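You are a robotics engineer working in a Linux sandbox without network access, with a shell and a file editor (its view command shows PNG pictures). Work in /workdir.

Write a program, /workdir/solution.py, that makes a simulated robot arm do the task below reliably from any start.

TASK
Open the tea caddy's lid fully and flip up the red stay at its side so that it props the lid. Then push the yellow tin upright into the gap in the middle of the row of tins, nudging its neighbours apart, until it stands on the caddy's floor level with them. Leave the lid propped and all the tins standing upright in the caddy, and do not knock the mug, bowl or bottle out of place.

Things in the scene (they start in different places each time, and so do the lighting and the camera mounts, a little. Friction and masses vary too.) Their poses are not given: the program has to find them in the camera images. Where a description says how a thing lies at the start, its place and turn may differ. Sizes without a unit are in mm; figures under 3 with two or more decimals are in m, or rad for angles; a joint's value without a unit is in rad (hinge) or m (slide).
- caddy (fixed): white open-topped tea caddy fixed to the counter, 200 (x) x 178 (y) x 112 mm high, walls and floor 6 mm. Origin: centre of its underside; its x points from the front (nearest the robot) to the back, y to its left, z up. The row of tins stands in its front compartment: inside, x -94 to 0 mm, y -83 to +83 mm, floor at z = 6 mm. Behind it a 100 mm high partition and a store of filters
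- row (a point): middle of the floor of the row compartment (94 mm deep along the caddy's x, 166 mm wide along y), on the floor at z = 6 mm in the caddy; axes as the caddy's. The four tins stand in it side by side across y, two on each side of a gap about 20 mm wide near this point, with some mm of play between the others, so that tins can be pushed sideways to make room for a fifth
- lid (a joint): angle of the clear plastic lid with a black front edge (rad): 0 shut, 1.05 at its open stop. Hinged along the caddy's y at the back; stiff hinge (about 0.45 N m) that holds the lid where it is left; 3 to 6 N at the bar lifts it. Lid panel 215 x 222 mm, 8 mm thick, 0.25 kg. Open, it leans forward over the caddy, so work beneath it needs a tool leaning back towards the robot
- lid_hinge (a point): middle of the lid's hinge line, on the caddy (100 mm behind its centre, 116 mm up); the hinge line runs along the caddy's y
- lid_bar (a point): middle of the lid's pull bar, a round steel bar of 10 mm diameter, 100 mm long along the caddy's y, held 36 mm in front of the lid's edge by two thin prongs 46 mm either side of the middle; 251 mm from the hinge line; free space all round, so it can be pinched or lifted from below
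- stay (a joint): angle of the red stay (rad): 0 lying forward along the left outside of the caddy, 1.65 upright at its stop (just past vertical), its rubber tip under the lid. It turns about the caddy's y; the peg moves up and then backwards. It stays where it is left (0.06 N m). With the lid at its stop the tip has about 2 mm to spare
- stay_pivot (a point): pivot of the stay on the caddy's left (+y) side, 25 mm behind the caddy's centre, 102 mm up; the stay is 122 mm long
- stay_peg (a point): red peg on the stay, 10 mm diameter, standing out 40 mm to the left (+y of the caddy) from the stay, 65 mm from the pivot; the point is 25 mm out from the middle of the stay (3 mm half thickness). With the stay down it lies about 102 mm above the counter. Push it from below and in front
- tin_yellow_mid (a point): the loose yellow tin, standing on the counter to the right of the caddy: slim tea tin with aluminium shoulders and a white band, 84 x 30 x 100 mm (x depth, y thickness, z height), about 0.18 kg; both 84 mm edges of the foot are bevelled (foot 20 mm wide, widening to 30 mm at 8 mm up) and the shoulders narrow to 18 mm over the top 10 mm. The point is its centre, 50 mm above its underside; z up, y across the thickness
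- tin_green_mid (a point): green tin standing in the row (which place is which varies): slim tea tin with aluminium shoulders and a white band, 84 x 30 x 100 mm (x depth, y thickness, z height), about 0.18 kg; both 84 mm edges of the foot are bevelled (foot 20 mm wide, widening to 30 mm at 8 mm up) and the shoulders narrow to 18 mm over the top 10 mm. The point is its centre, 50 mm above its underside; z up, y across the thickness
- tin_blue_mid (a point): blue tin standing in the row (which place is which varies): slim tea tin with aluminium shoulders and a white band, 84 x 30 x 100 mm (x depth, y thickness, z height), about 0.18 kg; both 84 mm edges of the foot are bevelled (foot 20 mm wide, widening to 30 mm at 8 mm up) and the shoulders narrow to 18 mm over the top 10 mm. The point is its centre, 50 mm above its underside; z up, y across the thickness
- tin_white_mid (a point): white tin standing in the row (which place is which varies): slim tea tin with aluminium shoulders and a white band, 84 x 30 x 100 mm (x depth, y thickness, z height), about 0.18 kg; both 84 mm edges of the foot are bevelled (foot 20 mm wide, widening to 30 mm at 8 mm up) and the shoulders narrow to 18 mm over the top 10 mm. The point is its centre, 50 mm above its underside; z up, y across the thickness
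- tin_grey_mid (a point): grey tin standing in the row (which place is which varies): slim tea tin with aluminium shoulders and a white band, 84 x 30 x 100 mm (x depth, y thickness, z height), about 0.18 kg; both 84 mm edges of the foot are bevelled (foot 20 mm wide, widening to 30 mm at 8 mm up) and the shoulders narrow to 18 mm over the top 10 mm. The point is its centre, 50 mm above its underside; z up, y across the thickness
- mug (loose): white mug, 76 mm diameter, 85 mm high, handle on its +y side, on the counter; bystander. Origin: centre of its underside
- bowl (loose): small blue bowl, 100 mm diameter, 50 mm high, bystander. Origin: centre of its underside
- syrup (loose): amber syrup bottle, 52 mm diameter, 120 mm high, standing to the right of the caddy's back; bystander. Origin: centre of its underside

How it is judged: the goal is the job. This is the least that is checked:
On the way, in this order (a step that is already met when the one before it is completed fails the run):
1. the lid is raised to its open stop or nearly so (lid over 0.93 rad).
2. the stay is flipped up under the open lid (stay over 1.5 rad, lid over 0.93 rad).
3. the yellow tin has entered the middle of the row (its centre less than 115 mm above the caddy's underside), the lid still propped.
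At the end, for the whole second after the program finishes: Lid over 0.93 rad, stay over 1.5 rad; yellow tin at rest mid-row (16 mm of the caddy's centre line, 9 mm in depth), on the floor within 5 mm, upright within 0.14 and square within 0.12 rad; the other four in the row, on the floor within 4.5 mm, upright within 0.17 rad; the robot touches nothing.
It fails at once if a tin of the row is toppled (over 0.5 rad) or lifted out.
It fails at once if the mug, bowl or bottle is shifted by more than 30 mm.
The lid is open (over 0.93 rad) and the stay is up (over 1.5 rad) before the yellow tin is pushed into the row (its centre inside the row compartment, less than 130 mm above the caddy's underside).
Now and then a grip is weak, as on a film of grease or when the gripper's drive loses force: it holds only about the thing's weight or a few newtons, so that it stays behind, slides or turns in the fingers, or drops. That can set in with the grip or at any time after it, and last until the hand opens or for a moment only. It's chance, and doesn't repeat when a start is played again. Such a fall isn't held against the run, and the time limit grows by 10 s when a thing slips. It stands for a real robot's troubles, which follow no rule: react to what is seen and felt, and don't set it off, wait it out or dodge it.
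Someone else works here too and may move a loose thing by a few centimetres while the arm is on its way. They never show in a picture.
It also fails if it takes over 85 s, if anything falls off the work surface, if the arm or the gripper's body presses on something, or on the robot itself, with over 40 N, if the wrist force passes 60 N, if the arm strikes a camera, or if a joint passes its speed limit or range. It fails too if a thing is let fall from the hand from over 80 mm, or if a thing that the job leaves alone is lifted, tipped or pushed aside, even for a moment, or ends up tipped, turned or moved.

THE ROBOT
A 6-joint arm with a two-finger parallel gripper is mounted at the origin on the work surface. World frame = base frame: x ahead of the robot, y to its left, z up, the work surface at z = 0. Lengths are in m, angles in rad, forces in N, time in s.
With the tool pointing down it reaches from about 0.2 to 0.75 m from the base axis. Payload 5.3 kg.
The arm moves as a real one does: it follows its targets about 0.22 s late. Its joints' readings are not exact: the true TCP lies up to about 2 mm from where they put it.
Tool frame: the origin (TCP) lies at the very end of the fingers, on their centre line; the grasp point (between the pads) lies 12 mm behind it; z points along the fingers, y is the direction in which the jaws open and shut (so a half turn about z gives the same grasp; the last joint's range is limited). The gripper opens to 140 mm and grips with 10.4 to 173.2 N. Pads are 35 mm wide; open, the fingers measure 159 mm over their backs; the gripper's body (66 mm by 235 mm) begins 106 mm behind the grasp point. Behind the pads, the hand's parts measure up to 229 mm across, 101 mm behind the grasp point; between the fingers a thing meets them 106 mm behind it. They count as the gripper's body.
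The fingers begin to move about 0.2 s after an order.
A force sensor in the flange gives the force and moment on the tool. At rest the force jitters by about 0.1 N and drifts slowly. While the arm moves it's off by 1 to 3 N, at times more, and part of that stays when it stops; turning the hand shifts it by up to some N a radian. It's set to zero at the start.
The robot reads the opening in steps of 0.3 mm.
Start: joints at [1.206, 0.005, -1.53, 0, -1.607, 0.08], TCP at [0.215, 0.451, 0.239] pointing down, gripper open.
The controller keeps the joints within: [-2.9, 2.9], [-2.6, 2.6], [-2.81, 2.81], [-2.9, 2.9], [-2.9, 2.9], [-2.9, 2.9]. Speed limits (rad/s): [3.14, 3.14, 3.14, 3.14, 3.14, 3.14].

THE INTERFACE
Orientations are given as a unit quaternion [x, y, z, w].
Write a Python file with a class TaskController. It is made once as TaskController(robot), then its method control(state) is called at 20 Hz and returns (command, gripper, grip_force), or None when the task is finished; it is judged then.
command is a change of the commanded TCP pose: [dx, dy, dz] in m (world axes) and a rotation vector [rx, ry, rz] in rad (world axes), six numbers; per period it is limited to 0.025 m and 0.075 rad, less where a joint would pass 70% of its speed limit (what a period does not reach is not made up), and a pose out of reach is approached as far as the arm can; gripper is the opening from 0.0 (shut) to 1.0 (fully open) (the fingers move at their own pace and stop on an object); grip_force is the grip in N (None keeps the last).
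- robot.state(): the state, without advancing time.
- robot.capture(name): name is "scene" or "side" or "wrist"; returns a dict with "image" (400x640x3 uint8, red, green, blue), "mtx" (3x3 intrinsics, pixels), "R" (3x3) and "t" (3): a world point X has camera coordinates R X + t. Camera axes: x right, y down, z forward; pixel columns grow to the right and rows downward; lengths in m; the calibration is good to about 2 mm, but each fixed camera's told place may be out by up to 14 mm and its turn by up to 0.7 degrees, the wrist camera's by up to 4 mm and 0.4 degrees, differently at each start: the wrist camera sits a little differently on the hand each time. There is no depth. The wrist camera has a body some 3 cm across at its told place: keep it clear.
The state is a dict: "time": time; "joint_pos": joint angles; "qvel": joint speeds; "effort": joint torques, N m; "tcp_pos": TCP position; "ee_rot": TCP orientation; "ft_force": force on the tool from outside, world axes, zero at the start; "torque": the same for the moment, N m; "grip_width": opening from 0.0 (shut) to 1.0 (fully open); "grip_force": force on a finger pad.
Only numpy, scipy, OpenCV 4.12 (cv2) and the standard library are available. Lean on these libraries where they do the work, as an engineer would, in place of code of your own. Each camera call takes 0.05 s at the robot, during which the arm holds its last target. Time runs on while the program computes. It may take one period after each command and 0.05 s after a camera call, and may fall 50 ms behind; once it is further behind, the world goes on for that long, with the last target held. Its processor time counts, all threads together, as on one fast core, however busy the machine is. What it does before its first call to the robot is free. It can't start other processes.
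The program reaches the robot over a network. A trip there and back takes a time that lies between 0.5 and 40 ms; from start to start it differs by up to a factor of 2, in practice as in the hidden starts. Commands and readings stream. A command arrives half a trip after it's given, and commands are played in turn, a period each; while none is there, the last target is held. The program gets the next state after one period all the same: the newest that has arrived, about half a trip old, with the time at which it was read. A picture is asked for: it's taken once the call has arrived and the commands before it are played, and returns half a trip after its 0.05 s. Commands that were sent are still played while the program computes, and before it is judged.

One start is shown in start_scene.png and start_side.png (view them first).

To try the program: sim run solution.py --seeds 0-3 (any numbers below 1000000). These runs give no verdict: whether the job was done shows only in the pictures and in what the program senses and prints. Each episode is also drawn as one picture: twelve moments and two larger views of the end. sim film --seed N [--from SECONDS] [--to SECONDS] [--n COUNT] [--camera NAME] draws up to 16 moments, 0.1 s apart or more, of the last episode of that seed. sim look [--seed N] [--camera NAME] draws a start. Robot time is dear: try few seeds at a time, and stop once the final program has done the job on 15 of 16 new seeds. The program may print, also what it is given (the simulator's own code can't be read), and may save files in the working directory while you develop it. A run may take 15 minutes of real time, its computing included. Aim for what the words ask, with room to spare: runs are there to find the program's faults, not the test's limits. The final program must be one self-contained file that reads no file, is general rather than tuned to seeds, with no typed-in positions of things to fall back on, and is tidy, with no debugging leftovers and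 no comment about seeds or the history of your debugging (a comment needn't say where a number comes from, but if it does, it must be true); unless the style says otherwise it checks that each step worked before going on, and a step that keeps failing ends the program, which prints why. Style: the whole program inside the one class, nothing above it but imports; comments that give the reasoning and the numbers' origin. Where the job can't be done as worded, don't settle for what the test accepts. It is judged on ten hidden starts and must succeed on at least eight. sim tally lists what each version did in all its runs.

```bash
cd /workdir; ls -la; sim --help; nproc; python3 -c "import numpy, scipy, cv2; print(numpy.__version__, scipy.__version__, cv2.__version__)"; pip list 2>/dev/null
```

View /workdir/start_scene.png

View /workdir/start_side.png

```text
total 680
drwxr-xr-x  3 agent agent   4096 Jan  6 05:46 .
drwxr-xr-x 23 root  root    4096 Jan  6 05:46 ..
drwxr-xr-x  2 agent agent   4096 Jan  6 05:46 pics
-rw-r--r--  1 agent agent 307639 Jan  1  1970 start_scene.png
-rw-r--r--  1 agent agent 368658 Jan  1  1970 start_side.png
usage: sim [-h] {run,look,film,tally} ...

positional arguments:
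  {run,look,film,tally}

options:
  -h, --help            show this help message and exit
4
2.3.5 1.16.1 4.12.0
```

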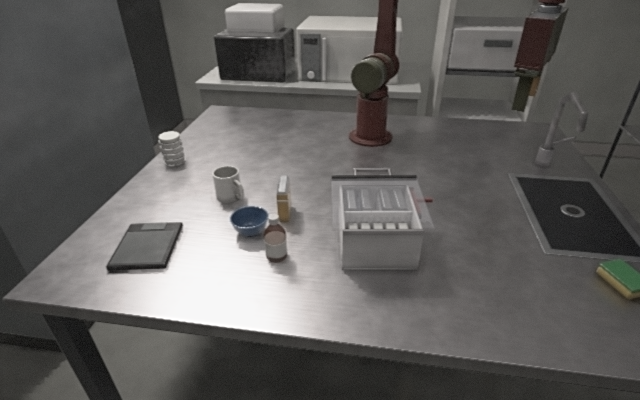

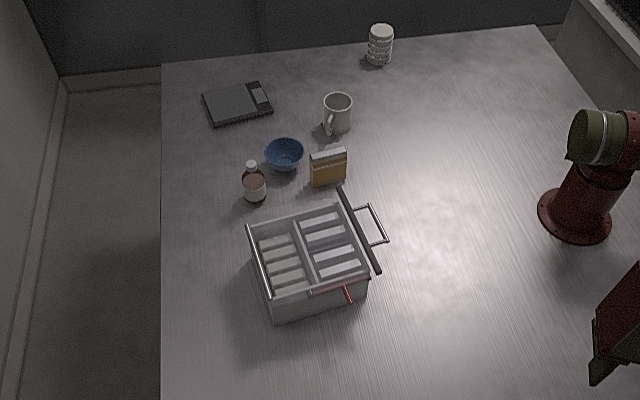

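```bash
cd /workdir; sim run --help; sim look --help; sim film --help; sim tally --help; ls pics; which python3; python3 -c "import matplotlib"
```

```text
usage: sim run [-h] [--seeds SEEDS] [--film] program

positional arguments:
  program

options:
  -h, --help     show this help message and exit
  --seeds SEEDS
  --film
usage: sim look [-h] [--seed SEED] [--camera CAMERA]

options:
  -h, --help       show this help message and exit
  --seed SEED
  --camera CAMERA
usage: sim film [-h] [--seed SEED] [--from START] [--to STOP] [--n N]
                [--camera CAMERA]

options:
  -h, --help       show this help message and exit
  --seed SEED
  --from START
  --to STOP
  --n N
  --camera CAMERA
usage: sim tally [-h] [program]

positional arguments:
  program

options:
  -h, --help  show this help message and exit
/bin/python3
Traceback (most recent call last):
  File "<string>", line 1, in <module>
    import matplotlib
ModuleNotFoundError: No module named 'matplotlib'
```

```bash
cd /workdir; mkdir -p d; cat > probe0.py <<'E'
import numpy as np, pickle, time
class TaskController:
    def __init__(s, robot):
        s.r=robot
    def control(s, st):
        print(st)
        out={n:s.r.capture(n) for n in ('scene','side','wrist')}
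        for n in out: print(n,{k:v for k,v in out[n].items() if k!='image'})
        pickle.dump((st,out),open('/workdir/d/p0_%d.pkl'%(time.time()*1000%1e7),'wb'))
        return None
E
sim run probe0.py --seeds 0; ls d pics; for s in 1 2 3; do sim look --seed $s; done; ls pics
```

```text
seed 0: ran (1.5 s)
  peaks (forces smoothed over 0.04 s; joint_speed as a share of its limit): {'wrist_N': 0.04, 'joint_speed': 0.0}
  printed:
    {'time': 0.0, 'joint_pos': array([ 1.20617482e+00,  5.58609900e-03, -1.53019924e+00,  1.74838120e-04,
           -1.60669891e+00,  8.01345220e-02]), 'qvel': array([ 0.0001605 , -0.00020212, -0.00042385, -0.00023603, -0.00072431,
           -0.00023555]), 'effort': array([ 6.65664371e-03, -2.84302816e+01,  2.83517540e+01, -1.64556141e+00,
           -1.75962862e-02,  3.22336274e-03]), 'tcp_pos': array([0.21497732, 0.45115348, 0.238058  ]), 'ee_rot': array([ 8.45645247e-01,  5.33745172e-01, -4.09126162e-04,  1.97446432e-04]), 'ft_force': array([0., 0., 0.]), 'torque': array([-5.97932999e-05, -8.41310832e-04,  5.08917672e-04]), 'grip_force': 0.0, 'grip_width': 0.9995580898075552}
    scene {'mtx': array([[404.98639043,   0.        , 321.07941155],
           [  0.        , 404.98639043, 195.66883076],
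           [  0.        ,   0.        ,   1.        ]]), 'R': array([[-0.16570866,  0.98609485,  0.0125537 ],
           [ 0.5558683 ,  0.10391075, -0.82475026],
           [-0.81458645, -0.12969006, -0.56535777]]), 't': array([ 0.17852855, -0.22265693,  1.57327992])}
    side {'mtx': array([[534.49420629,   0.        , 321.4973049 ],
           [  0.        , 534.49420629, 191.09708576],
           [  0.        ,   0.        ,   1.        ]]), 'R': array([[-0.98161418,  0.18973942,  0.02079801],
           [ 0.13183116,  0.75272714, -0.64499799],
           [-0.13803677, -0.63039734, -0.7639012 ]]), 't': array([0.59640751, 0.06106154, 1.23455851])}
    wrist {'mtx': array([[321.70554035,   0.        , 325.93652172],
           [  0.        , 321.70554035, 198.41682178],
           [  0.        ,   0.        ,   1.        ]]), 'R': array([[ 9.02838147e-01, -4.29980474e-01, -2.67684943e-04],
           [-4.10356004e-01, -8.61817874e-01,  2.98123972e-01],
           [-1.28418183e-01, -2.69047849e-01, -9.54527121e-01]]), 't': array([-2.27681714e-04,  4.38270821e-01,  6.03625746e-01])}
1 run
d:
p0_4392238.pkl

pics:
picture: /workdir/pics/look_1.png
picture: /workdir/pics/look_2.png
picture: /workdir/pics/look_3.png
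look_1.png
look_2.png
look_3.png
```

View /workdir/pics/look_1.png

```bash
cd /workdir; for s in 1 2 3 4 5 6 7 8 9; do sim look --seed $s --camera side; done; ls pics; python3 -c "
import pickle,glob,cv2,numpy as np
from scipy.spatial.transform import Rotation as Ro
st,o=pickle.load(open(glob.glob('d/p0*')[0],'rb'))
cv2.imwrite('w.png',o['wrist']['image'][...,::-1])
R=Ro.from_quat(st['ee_rot']).as_matrix();print(R)
for n in o: print(n,-o[n]['R'].T@o[n]['t'])
c=o['wrist'];print(R.T@(-c['R'].T@c['t']-st['tcp_pos']));print(R.T@c['R'].T)
"
```

View /workdir/w.png

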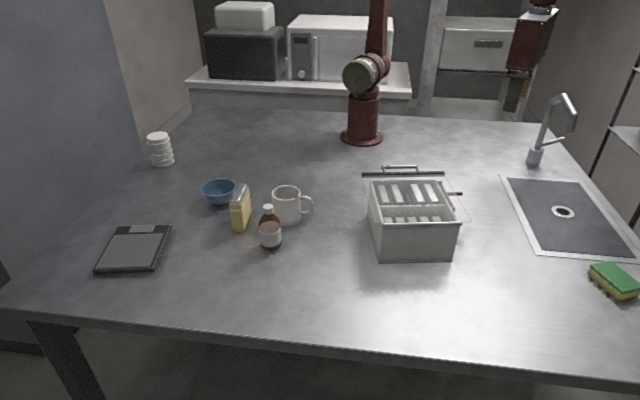

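```text
picture: /workdir/pics/look_4.png
picture: /workdir/pics/look_5.png
picture: /workdir/pics/look_6.png
picture: /workdir/pics/look_7.png
picture: /workdir/pics/look_8.png
picture: /workdir/pics/look_9.png
picture: /workdir/pics/look_10.png
picture: /workdir/pics/look_11.png
picture: /workdir/pics/look_12.png
look_1.png
look_10.png
look_11.png
look_12.png
look_2.png
look_3.png
look_4.png
look_5.png
look_6.png
look_7.png
look_8.png
look_9.png
[[ 4.30231847e-01  9.02718298e-01 -4.81179029e-04]
 [ 9.02717975e-01 -4.30232104e-01 -7.70677502e-04]
 [-9.02723350e-04 -1.02798954e-04 -9.99999587e-01]]
scene [1.43492415 0.05112913 0.70358848]
side [0.74780672 0.61913771 0.97006121]
wrist [0.25756914 0.54001594 0.44551805]
[ 9.83548158e-02  1.95608352e-04 -2.07548939e-01]
[[ 2.78862609e-04 -9.54795831e-01 -2.97262247e-01]
 [ 9.99999948e-01  3.15196437e-04 -7.42968532e-05]
 [ 1.64634327e-04 -2.97262211e-01  9.54795869e-01]]
```

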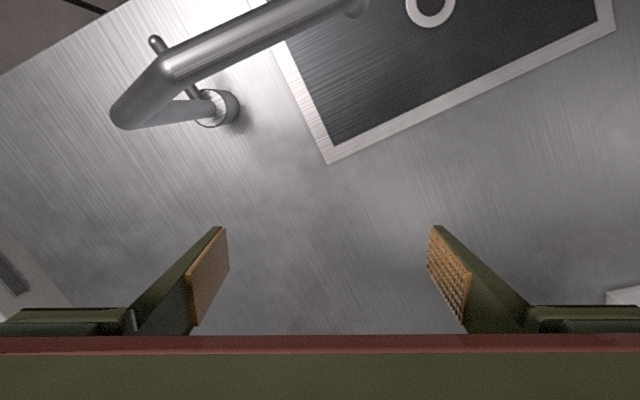

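```bash
cd /workdir; python3 -c "
import cv2,numpy as np
im=[cv2.imread('pics/look_%d.png'%i) for i in range(4,13)]
cv2.imwrite('m.png',np.vstack([np.hstack(im[i*3:i*3+3]) for i in range(3)]))
a=cv2.imread('start_side.png')[130:340,210:420]
cv2.imwrite('z.png',cv2.resize(a,None,fx=5,fy=5,interpolation=cv2.INTER_CUBIC))
"
```

View /workdir/m.png

View /workdir/z.png

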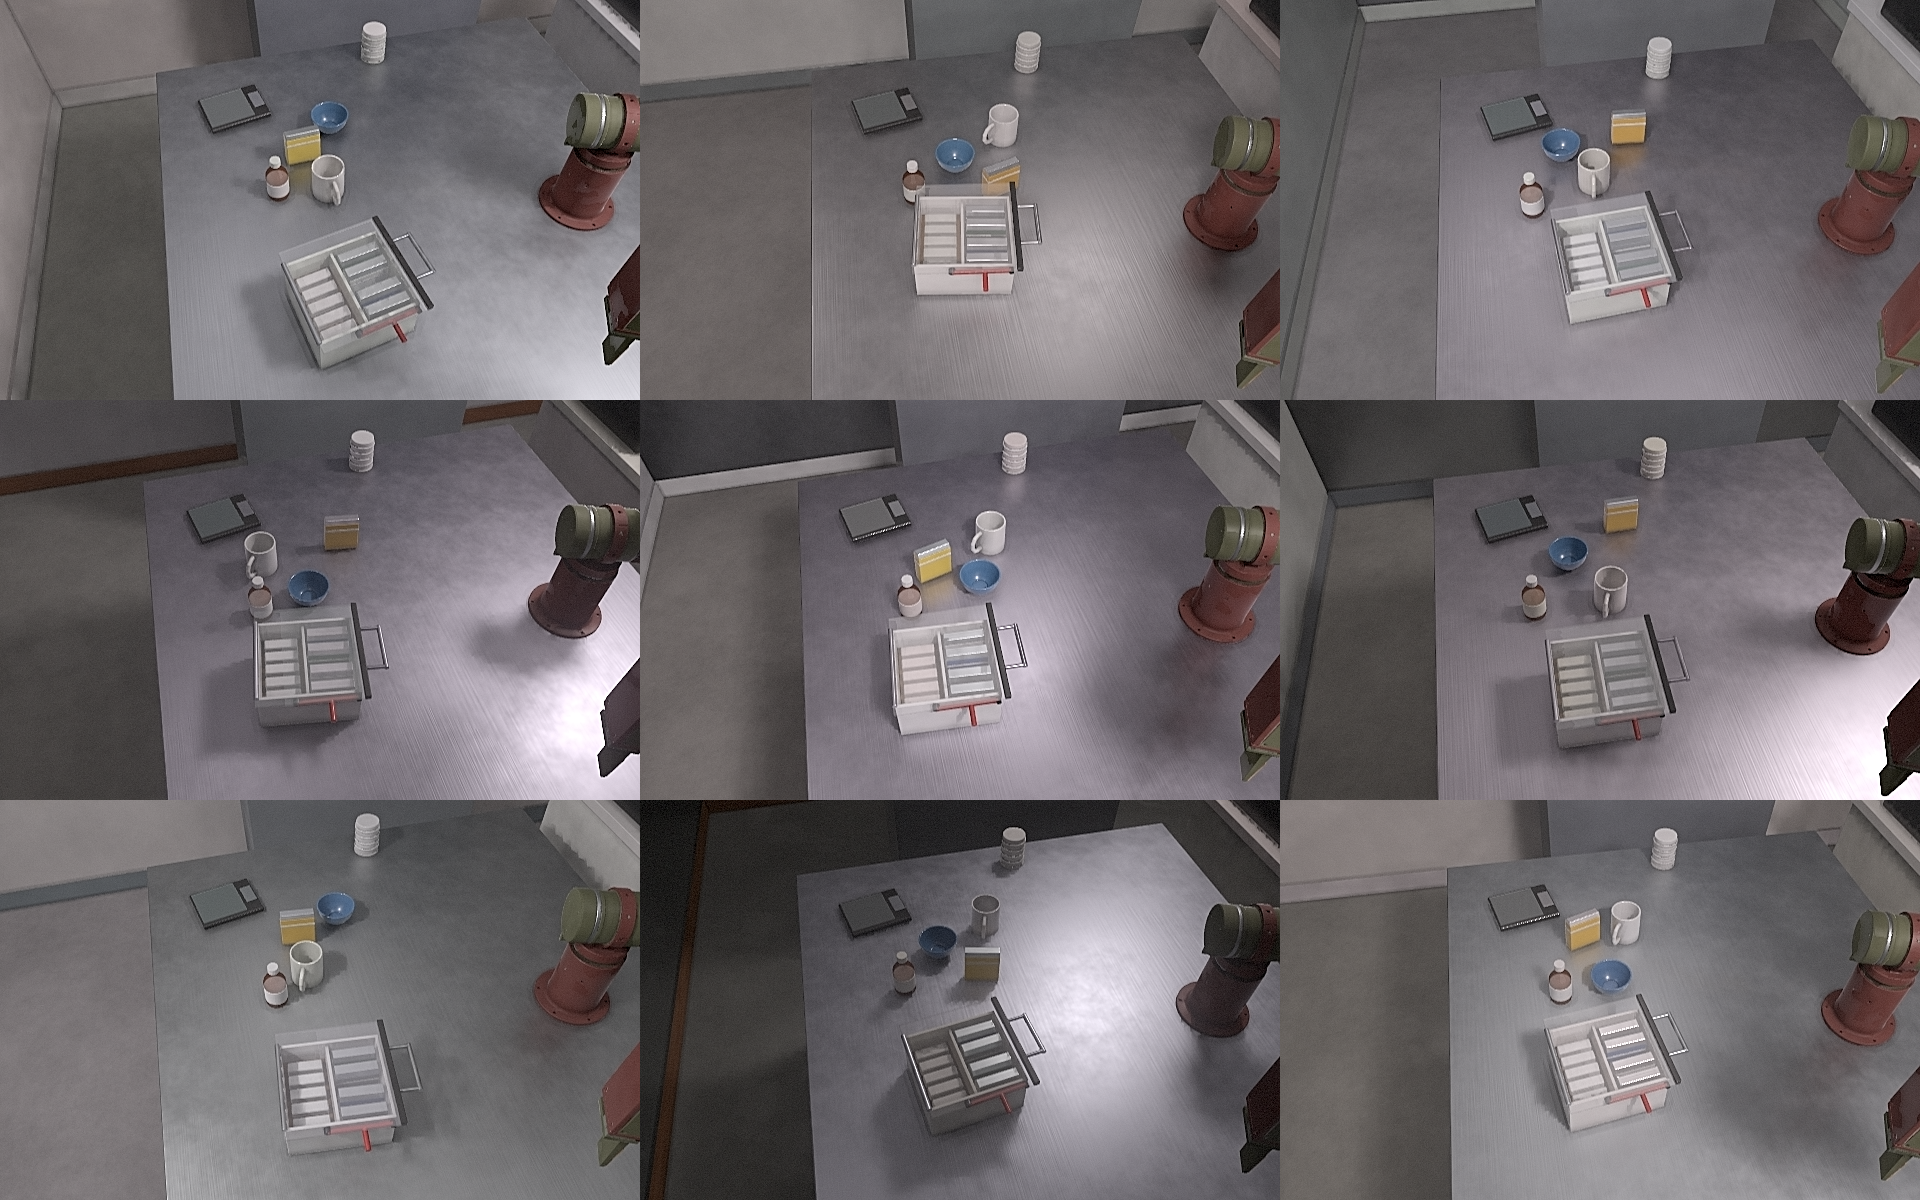

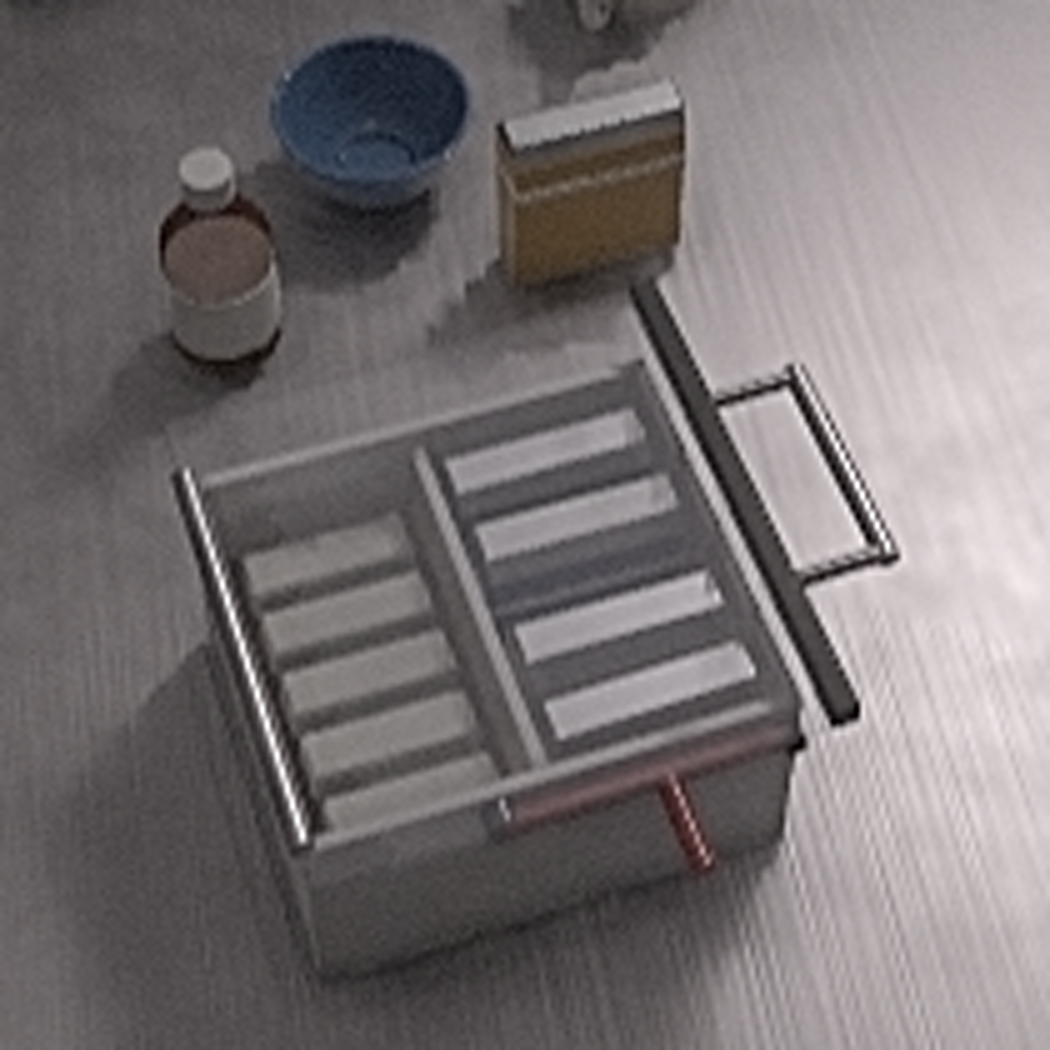

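```bash
cd /workdir; cat > probe1.py <<'E'
import numpy as np, pickle, time
from scipy.spatial.transform import Rotation as Ro
def ori(yaw,lean): return Ro.from_euler('z',yaw)*Ro.from_euler('y',-lean)*Ro.from_euler('x',np.pi)
class TaskController:
    def __init__(s, robot):
        s.r=robot; s.g=None; s.log=[]; s.pics=[]; s.grip=1.0
    def control(s, st):
        s.st=st
        if s.g is None:
            s.p=st['tcp_pos'].copy(); s.R=Ro.from_quat(st['ee_rot']); s.g=s.plan()
        s.log.append((st,s.p.copy(),s.R.as_quat(),s.grip))
        try: c=next(s.g)
        except StopIteration:
            pickle.dump((s.log,s.pics),open('/workdir/d/p1_%d.pkl'%(time.time()*1000%1e8),'wb')); return None
        return c,s.grip,30
    def move(s,p,R,T):
        n=int(T*20); p0,R0=s.p.copy(),s.R; rv=(R*R0.inv()).as_rotvec()
        for i in range(1,n+1):
            u=(1-np.cos(np.pi*i/n))/2
            pn=p0+u*(np.array(p)-p0); Rn=Ro.from_rotvec(u*rv)*R0
            c=np.r_[pn-s.p,(Rn*s.R.inv()).as_rotvec()]; s.p,s.R=pn,Rn
            yield c
        for i in range(12): yield np.zeros(6)
    def snap(s):
        s.pics.append((s.st,{n:s.r.capture(n) for n in ('scene','side','wrist')}))
        print(s.st['time'],s.st['joint_pos'].round(2),(s.st['tcp_pos']-s.p).round(4),s.st['ft_force'].round(1))
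    def plan(s):
        s.snap()
        yield from s.move([.52,.08,.27],ori(0,.3),2.5); s.snap()
        s.grip=0
        yield from s.move([.52,.08,.2],ori(0,.6),1.5); s.snap()
        s.grip=.5
        yield from s.move([.54,-.24,.22],ori(0,.6),2); s.snap()
        yield from s.move([.54,-.24,.22],ori(-.5,.5),1.5); s.snap()
        yield from s.move([.54,-.24,.22],ori(.4,.6),2); s.snap()
E
sim run probe1.py --seeds 0; ls d pics
```

```text
seed 0: ran (14.99 s)
  peaks (forces smoothed over 0.04 s; joint_speed as a share of its limit): {'wrist_N': 1.24, 'joint_speed': 0.4}
  printed:
    0.0 [ 1.21  0.01 -1.53  0.   -1.61  0.08] [0. 0. 0.] [0. 0. 0.]
    3.2917 [ 0.3  -0.24 -1.74 -0.09 -1.36  0.31] [0.     0.0004 0.0003] [ 5.  -4.3  1.4]
    5.5917 [ 0.41 -0.55 -2.23 -0.29 -0.93  0.52] [0.0002 0.0003 0.0006] [ 3.6 -4.7  3.6]
    8.3917 [-0.58 -0.29 -1.94  0.38 -1.01 -0.71] [0.0002 0.0003 0.0003] [ 3.8 -4.5  3.8]
    10.6917 [-0.27 -0.28 -1.94 -0.13 -1.    0.27] [0.0002 0.0003 0.0004] [ 4.6 -7.3  3.2]
    13.4917 [-0.74 -0.08 -1.74  0.57 -1.26 -1.26] [0.0001 0.0001 0.0004] [ 2.3 -2.5  3.4]
seed 0 drawn, picture: /workdir/pics/film_2_0.png
1 run
d:
p0_4392238.pkl
p1_14538923.pkl

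pics:
film_2_0.png
look_1.png
look_10.png
look_11.png
look_12.png
look_2.png
look_3.png
look_4.png
look_5.png
look_6.png
look_7.png
look_8.png
look_9.png
```

```bash
cd /workdir; cat > kin.py <<'E'
import pickle,glob,cv2,numpy as np
from scipy.spatial.transform import Rotation as Ro
from scipy.optimize import least_squares
log,pics=pickle.load(open(glob.glob('d/p1*')[0],'rb'))
im=[p[1]['wrist']['image'][...,::-1] for p in pics[1:]]+[pics[2][1]['side']['image'][...,::-1]]
cv2.imwrite('m.png',cv2.resize(np.vstack([np.hstack(im[i*2:i*2+2]) for i in range(3)]),None,fx=1.4,fy=1.4,interpolation=cv2.INTER_CUBIC))
Q=np.array([l[0]['joint_pos'] for l in log]);P=np.array([l[0]['tcp_pos'] for l in log]);Rr=Ro.from_quat([l[0]['ee_rot'] for l in log])
import itertools
def fkR(q,s):
    Rs=[];R=Ro.identity(len(q))
    for i,a in enumerate('zyyzyz'):
        R=R*Ro.from_euler(a,s[i]*q[:,i]);Rs.append(R)
    return Rs
best=[]
for s in itertools.product([1,-1],repeat=6):
  for off in (0,np.pi/2,-np.pi/2):
    q=Q.copy();q[:,2]+=off
    D=fkR(q,s)[-1].inv()*Rr
    best.append(((D*D[0].inv()).magnitude().max(),s,off,D[0].as_rotvec().round(3)))
best.sort(key=lambda x:x[0]);print(best[:3])
_,s,off,_=best[0];q=Q.copy();q[:,2]+=off
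Rs=fkR(q,s)
A=np.stack([np.tile([0,0,1.],(len(q),1)),Rs[0].apply([1,0,0]),Rs[0].apply([0,1,0]),Rs[1].apply([0,0,1]),Rs[2].apply([0,0,1]),Rs[2].apply([1,0,0]),Rs[3].apply([0,1,0]),Rs[5].apply([0,0,1])],-1).reshape(-1,8)
x,*_=np.linalg.lstsq(A,P.ravel(),rcond=None);print(x.round(4),abs(A@x-P.ravel()).max())
for l in log[60:100]: print(round(l[0]['time'],3),(l[0]['tcp_pos']-l[1]).round(4),round(l[0]['grip_width'],3),l[3],l[0]['ft_force'].round(1),round(l[0]['grip_force'],1))
E
python3 kin.py
```

View /workdir/m.png

View /workdir/pics/film_2_0.png

```text
[(np.float64(7.47057314801257e-16), (1, 1, -1, 1, -1, 1), 0, array([0.   , 0.   , 3.142])), (np.float64(0.2744558111411664), (1, -1, 1, -1, -1, -1), 0, array([-3.134, -0.   , -0.109])), (np.float64(0.5099108298722276), (1, 1, 1, -1, 1, 1), 0, array([-1.500e-02,  1.000e-03,  3.142e+00]))]
[ 0.2521 -0.      0.0148  0.3975  0.4966  0.     -0.0548  0.4289] 5.551115123125783e-16
3.192 [-0.0001  0.0005  0.0003] 1.0 1.0 [ 5.3 -4.6  1.3] 0.0
3.242 [-0.0001  0.0004  0.0003] 1.0 1.0 [ 5.1 -4.4  1.4] 0.0
3.292 [0.     0.0004 0.0003] 1.0 1.0 [ 5.  -4.3  1.4] 0.0
3.542 [0.0001 0.0002 0.0006] 1.0 0 [ 4.9 -4.3  1.5] 0.0
3.592 [0.0002 0.0002 0.0012] 1.0 0 [ 4.7 -4.2  1.4] 0.0
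3.642 [0.0003 0.0003 0.0022] 1.0 0 [ 4.6 -4.6  1.1] 0.0
3.692 [0.0008 0.0004 0.0036] 1.0 0 [ 4.4 -4.5  1.3] 0.0
3.742 [0.0016 0.0007 0.0055] 0.977 0 [ 3.9 -4.   0.9] 0.0
3.792 [0.0028 0.0004 0.0073] 0.899 0 [ 5.6 -4.5  2.6] 0.0
3.842 [ 0.0031 -0.0003  0.0083] 0.803 0 [ 5.2 -4.5  2.3] 0.0
3.892 [ 0.0028 -0.0011  0.0091] 0.7 0 [ 5.2 -4.7  1.6] 0.0
3.942 [ 0.0024 -0.0015  0.01  ] 0.593 0 [ 4.3 -4.2  1.5] 0.0
3.992 [ 0.002  -0.0016  0.011 ] 0.486 0 [ 4.5 -3.8  2.7] 0.0
4.042 [ 0.0016 -0.0015  0.0122] 0.379 0 [ 4.5 -4.1  2.5] 0.0
4.092 [ 0.0014 -0.0014  0.0133] 0.272 0 [ 4.8 -4.3  2.3] 0.0
4.142 [ 0.0013 -0.0013  0.0143] 0.166 0 [ 4.8 -5.2  2.2] 0.0
4.192 [ 0.0012 -0.0013  0.0151] 0.067 0 [ 4.9 -4.9  2.4] 0.0
4.242 [ 0.0012 -0.0013  0.0159] 0.023 0 [ 5.  -5.2  3.2] 0.0
4.292 [ 0.0011 -0.0013  0.0164] 0.008 0 [ 4.4 -4.4  2.4] 0.0
4.342 [ 0.0011 -0.0013  0.0167] 0.004 0 [ 3.8 -4.8  1.7] 0.0
4.392 [ 0.0011 -0.0014  0.0168] 0.004 0 [ 3.8 -4.1  2.3] 0.0
4.442 [ 0.0011 -0.0014  0.0168] 0.004 0 [ 4.8 -4.8  2.7] 0.0
4.492 [ 0.001  -0.0014  0.0165] 0.004 0 [ 4.6 -4.1  2.8] 0.0
4.542 [ 0.001  -0.0015  0.0161] 0.004 0 [ 4.7 -3.8  2.6] 0.0
4.592 [ 0.001  -0.0015  0.0155] 0.004 0 [ 4.5 -4.5  2.4] 0.0
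4.642 [ 0.001  -0.0015  0.0147] 0.004 0 [ 4.6 -4.8  2.5] 0.0
4.692 [ 0.0009 -0.0015  0.0138] 0.004 0 [ 3.9 -5.   3.3] 0.0
4.742 [ 0.0009 -0.0016  0.0127] 0.004 0 [ 4.2 -5.1  3. ] 0.0
4.792 [ 0.0009 -0.0015  0.0116] 0.004 0 [ 3.6 -4.6  2.5] 0.0
4.842 [ 0.0009 -0.0015  0.0103] 0.004 0 [ 4.  -4.6  3.2] 0.0
4.892 [ 0.0008 -0.0015  0.0088] 0.004 0 [ 4.2 -4.4  2.9] 0.0
4.942 [ 0.0008 -0.0015  0.0073] 0.004 0 [ 4.2 -4.1  3.1] 0.0
4.992 [ 0.0007 -0.0013  0.0057] 0.004 0 [ 4.3 -4.8  3. ] 0.0
5.042 [ 0.0007 -0.0011  0.0042] 0.004 0 [ 3.9 -5.   3.1] 0.0
5.092 [ 0.0005 -0.0009  0.0031] 0.004 0 [ 3.8 -4.6  2.8] 0.0
5.142 [ 0.0004 -0.0006  0.0022] 0.004 0 [ 3.3 -5.   2.4] 0.0
5.192 [ 0.0004 -0.0004  0.0017] 0.004 0 [ 3.4 -5.4  3.7] 0.0
5.242 [ 0.0004 -0.0002  0.0014] 0.004 0 [ 3.8 -5.   3.7] 0.0
5.292 [ 0.0003 -0.      0.0011] 0.004 0 [ 3.8 -4.9  3.7] 0.0
5.342 [0.0003 0.0001 0.0009] 0.004 0 [ 3.8 -4.7  3.6] 0.0
```

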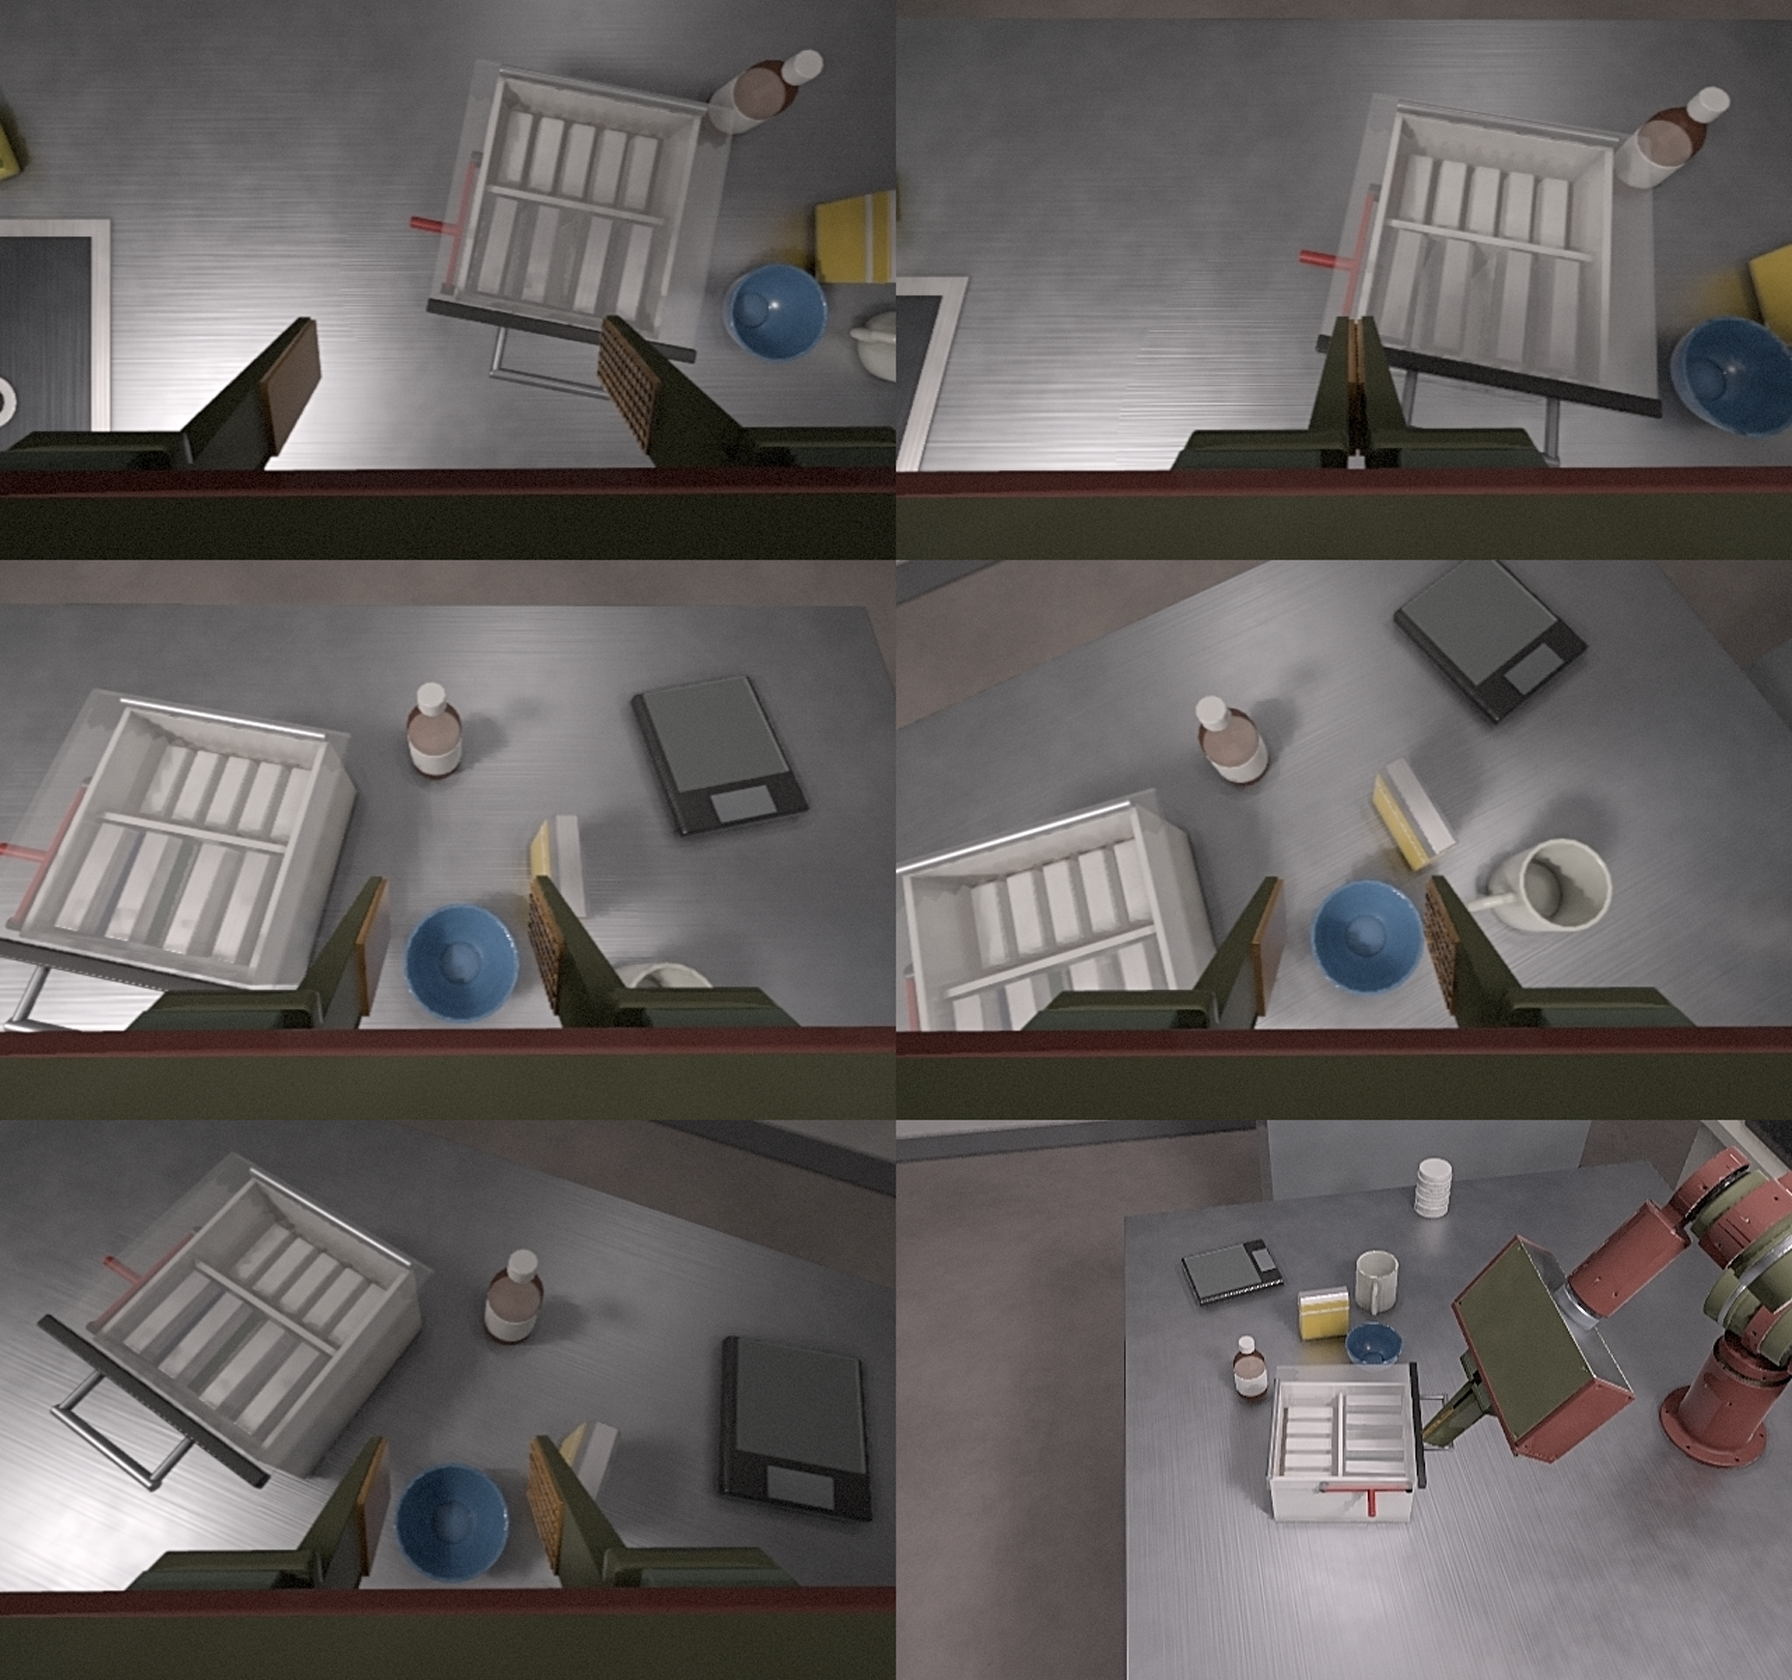

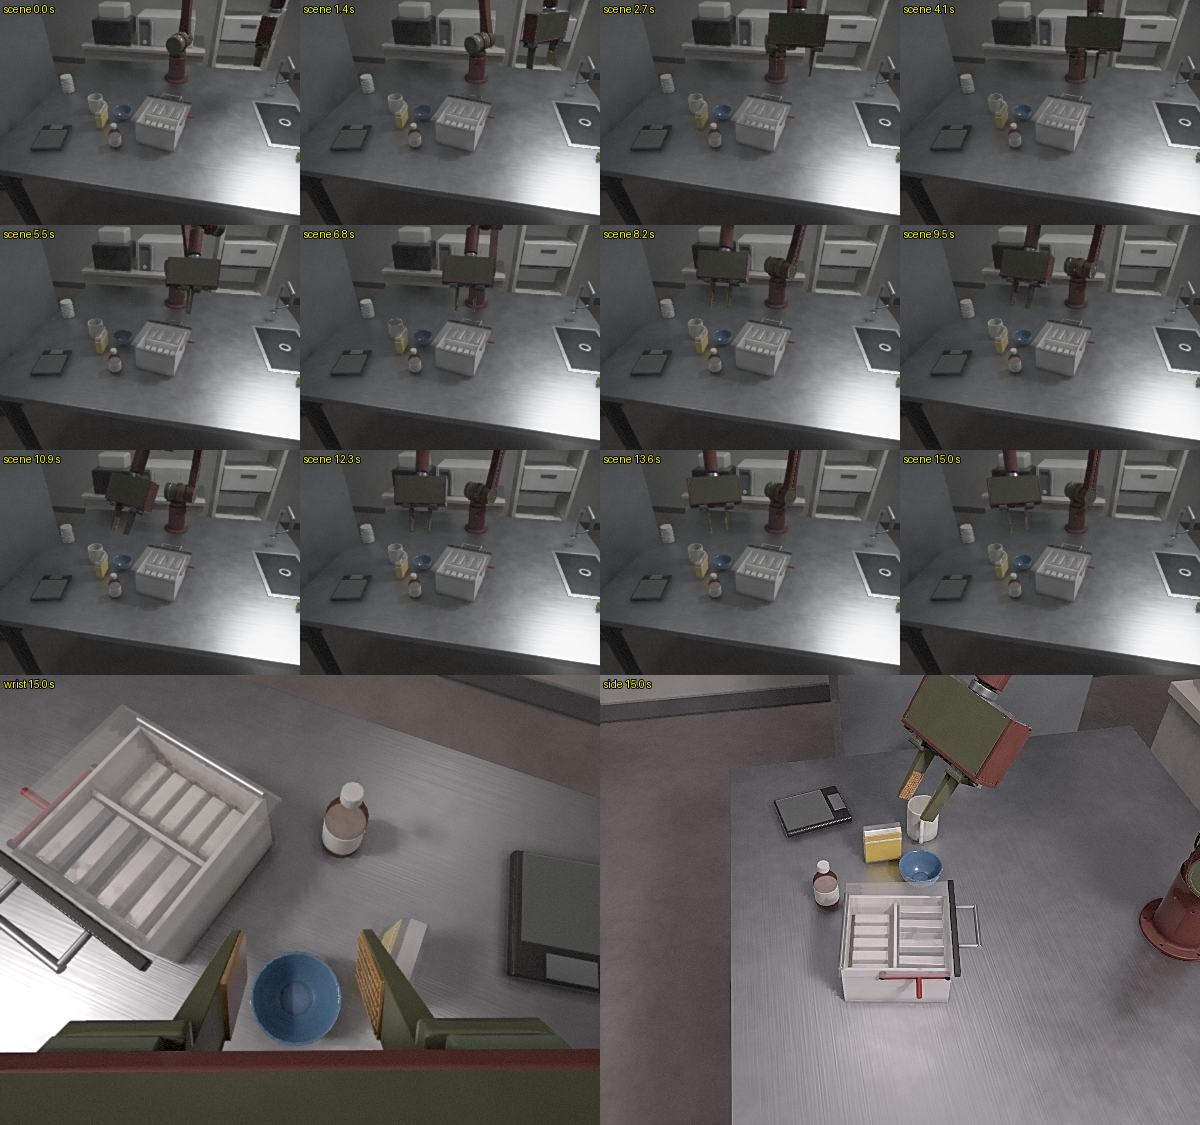

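```bash
cd /workdir; cat > bev.py <<'E'
import pickle,glob,cv2,numpy as np
def bev(c,z,x0,y0,yaw,res,n):
    # image rows: -x (up = back), cols: -y
    cs,sn=np.cos(yaw),np.sin(yaw)
    ex=np.array([cs,sn,0]);ey=np.array([-sn,cs,0]);o=np.array([x0,y0,z])+n/2*res*(ex+ey)
    H=c['mtx']@np.c_[c['R']@(-ey*res),c['R']@(-ex*res),c['R']@o+c['t']]
    return cv2.warpPerspective(c['image'],H,(n,n),flags=cv2.WARP_INVERSE_MAP|cv2.INTER_CUBIC)
if __name__=='__main__':
    log,pics=pickle.load(open(glob.glob('d/p1*')[0],'rb'))
    cs=[pics[1][1]['wrist'],pics[2][1]['wrist'],pics[3][1]['wrist'],pics[0][1]['side']]
    im=[bev(c,.112,.655,-.04,-.19,.0005,800) for c in cs]
    for i in im:
        for k in range(0,800,100): i[k,::4]=(0,255,0); i[::4,k]=(0,255,0)
    cv2.imwrite('m.png',np.vstack([np.hstack(im[:2]),np.hstack(im[2:])])[...,::-1])
E
python3 bev.py
```

View /workdir/m.png

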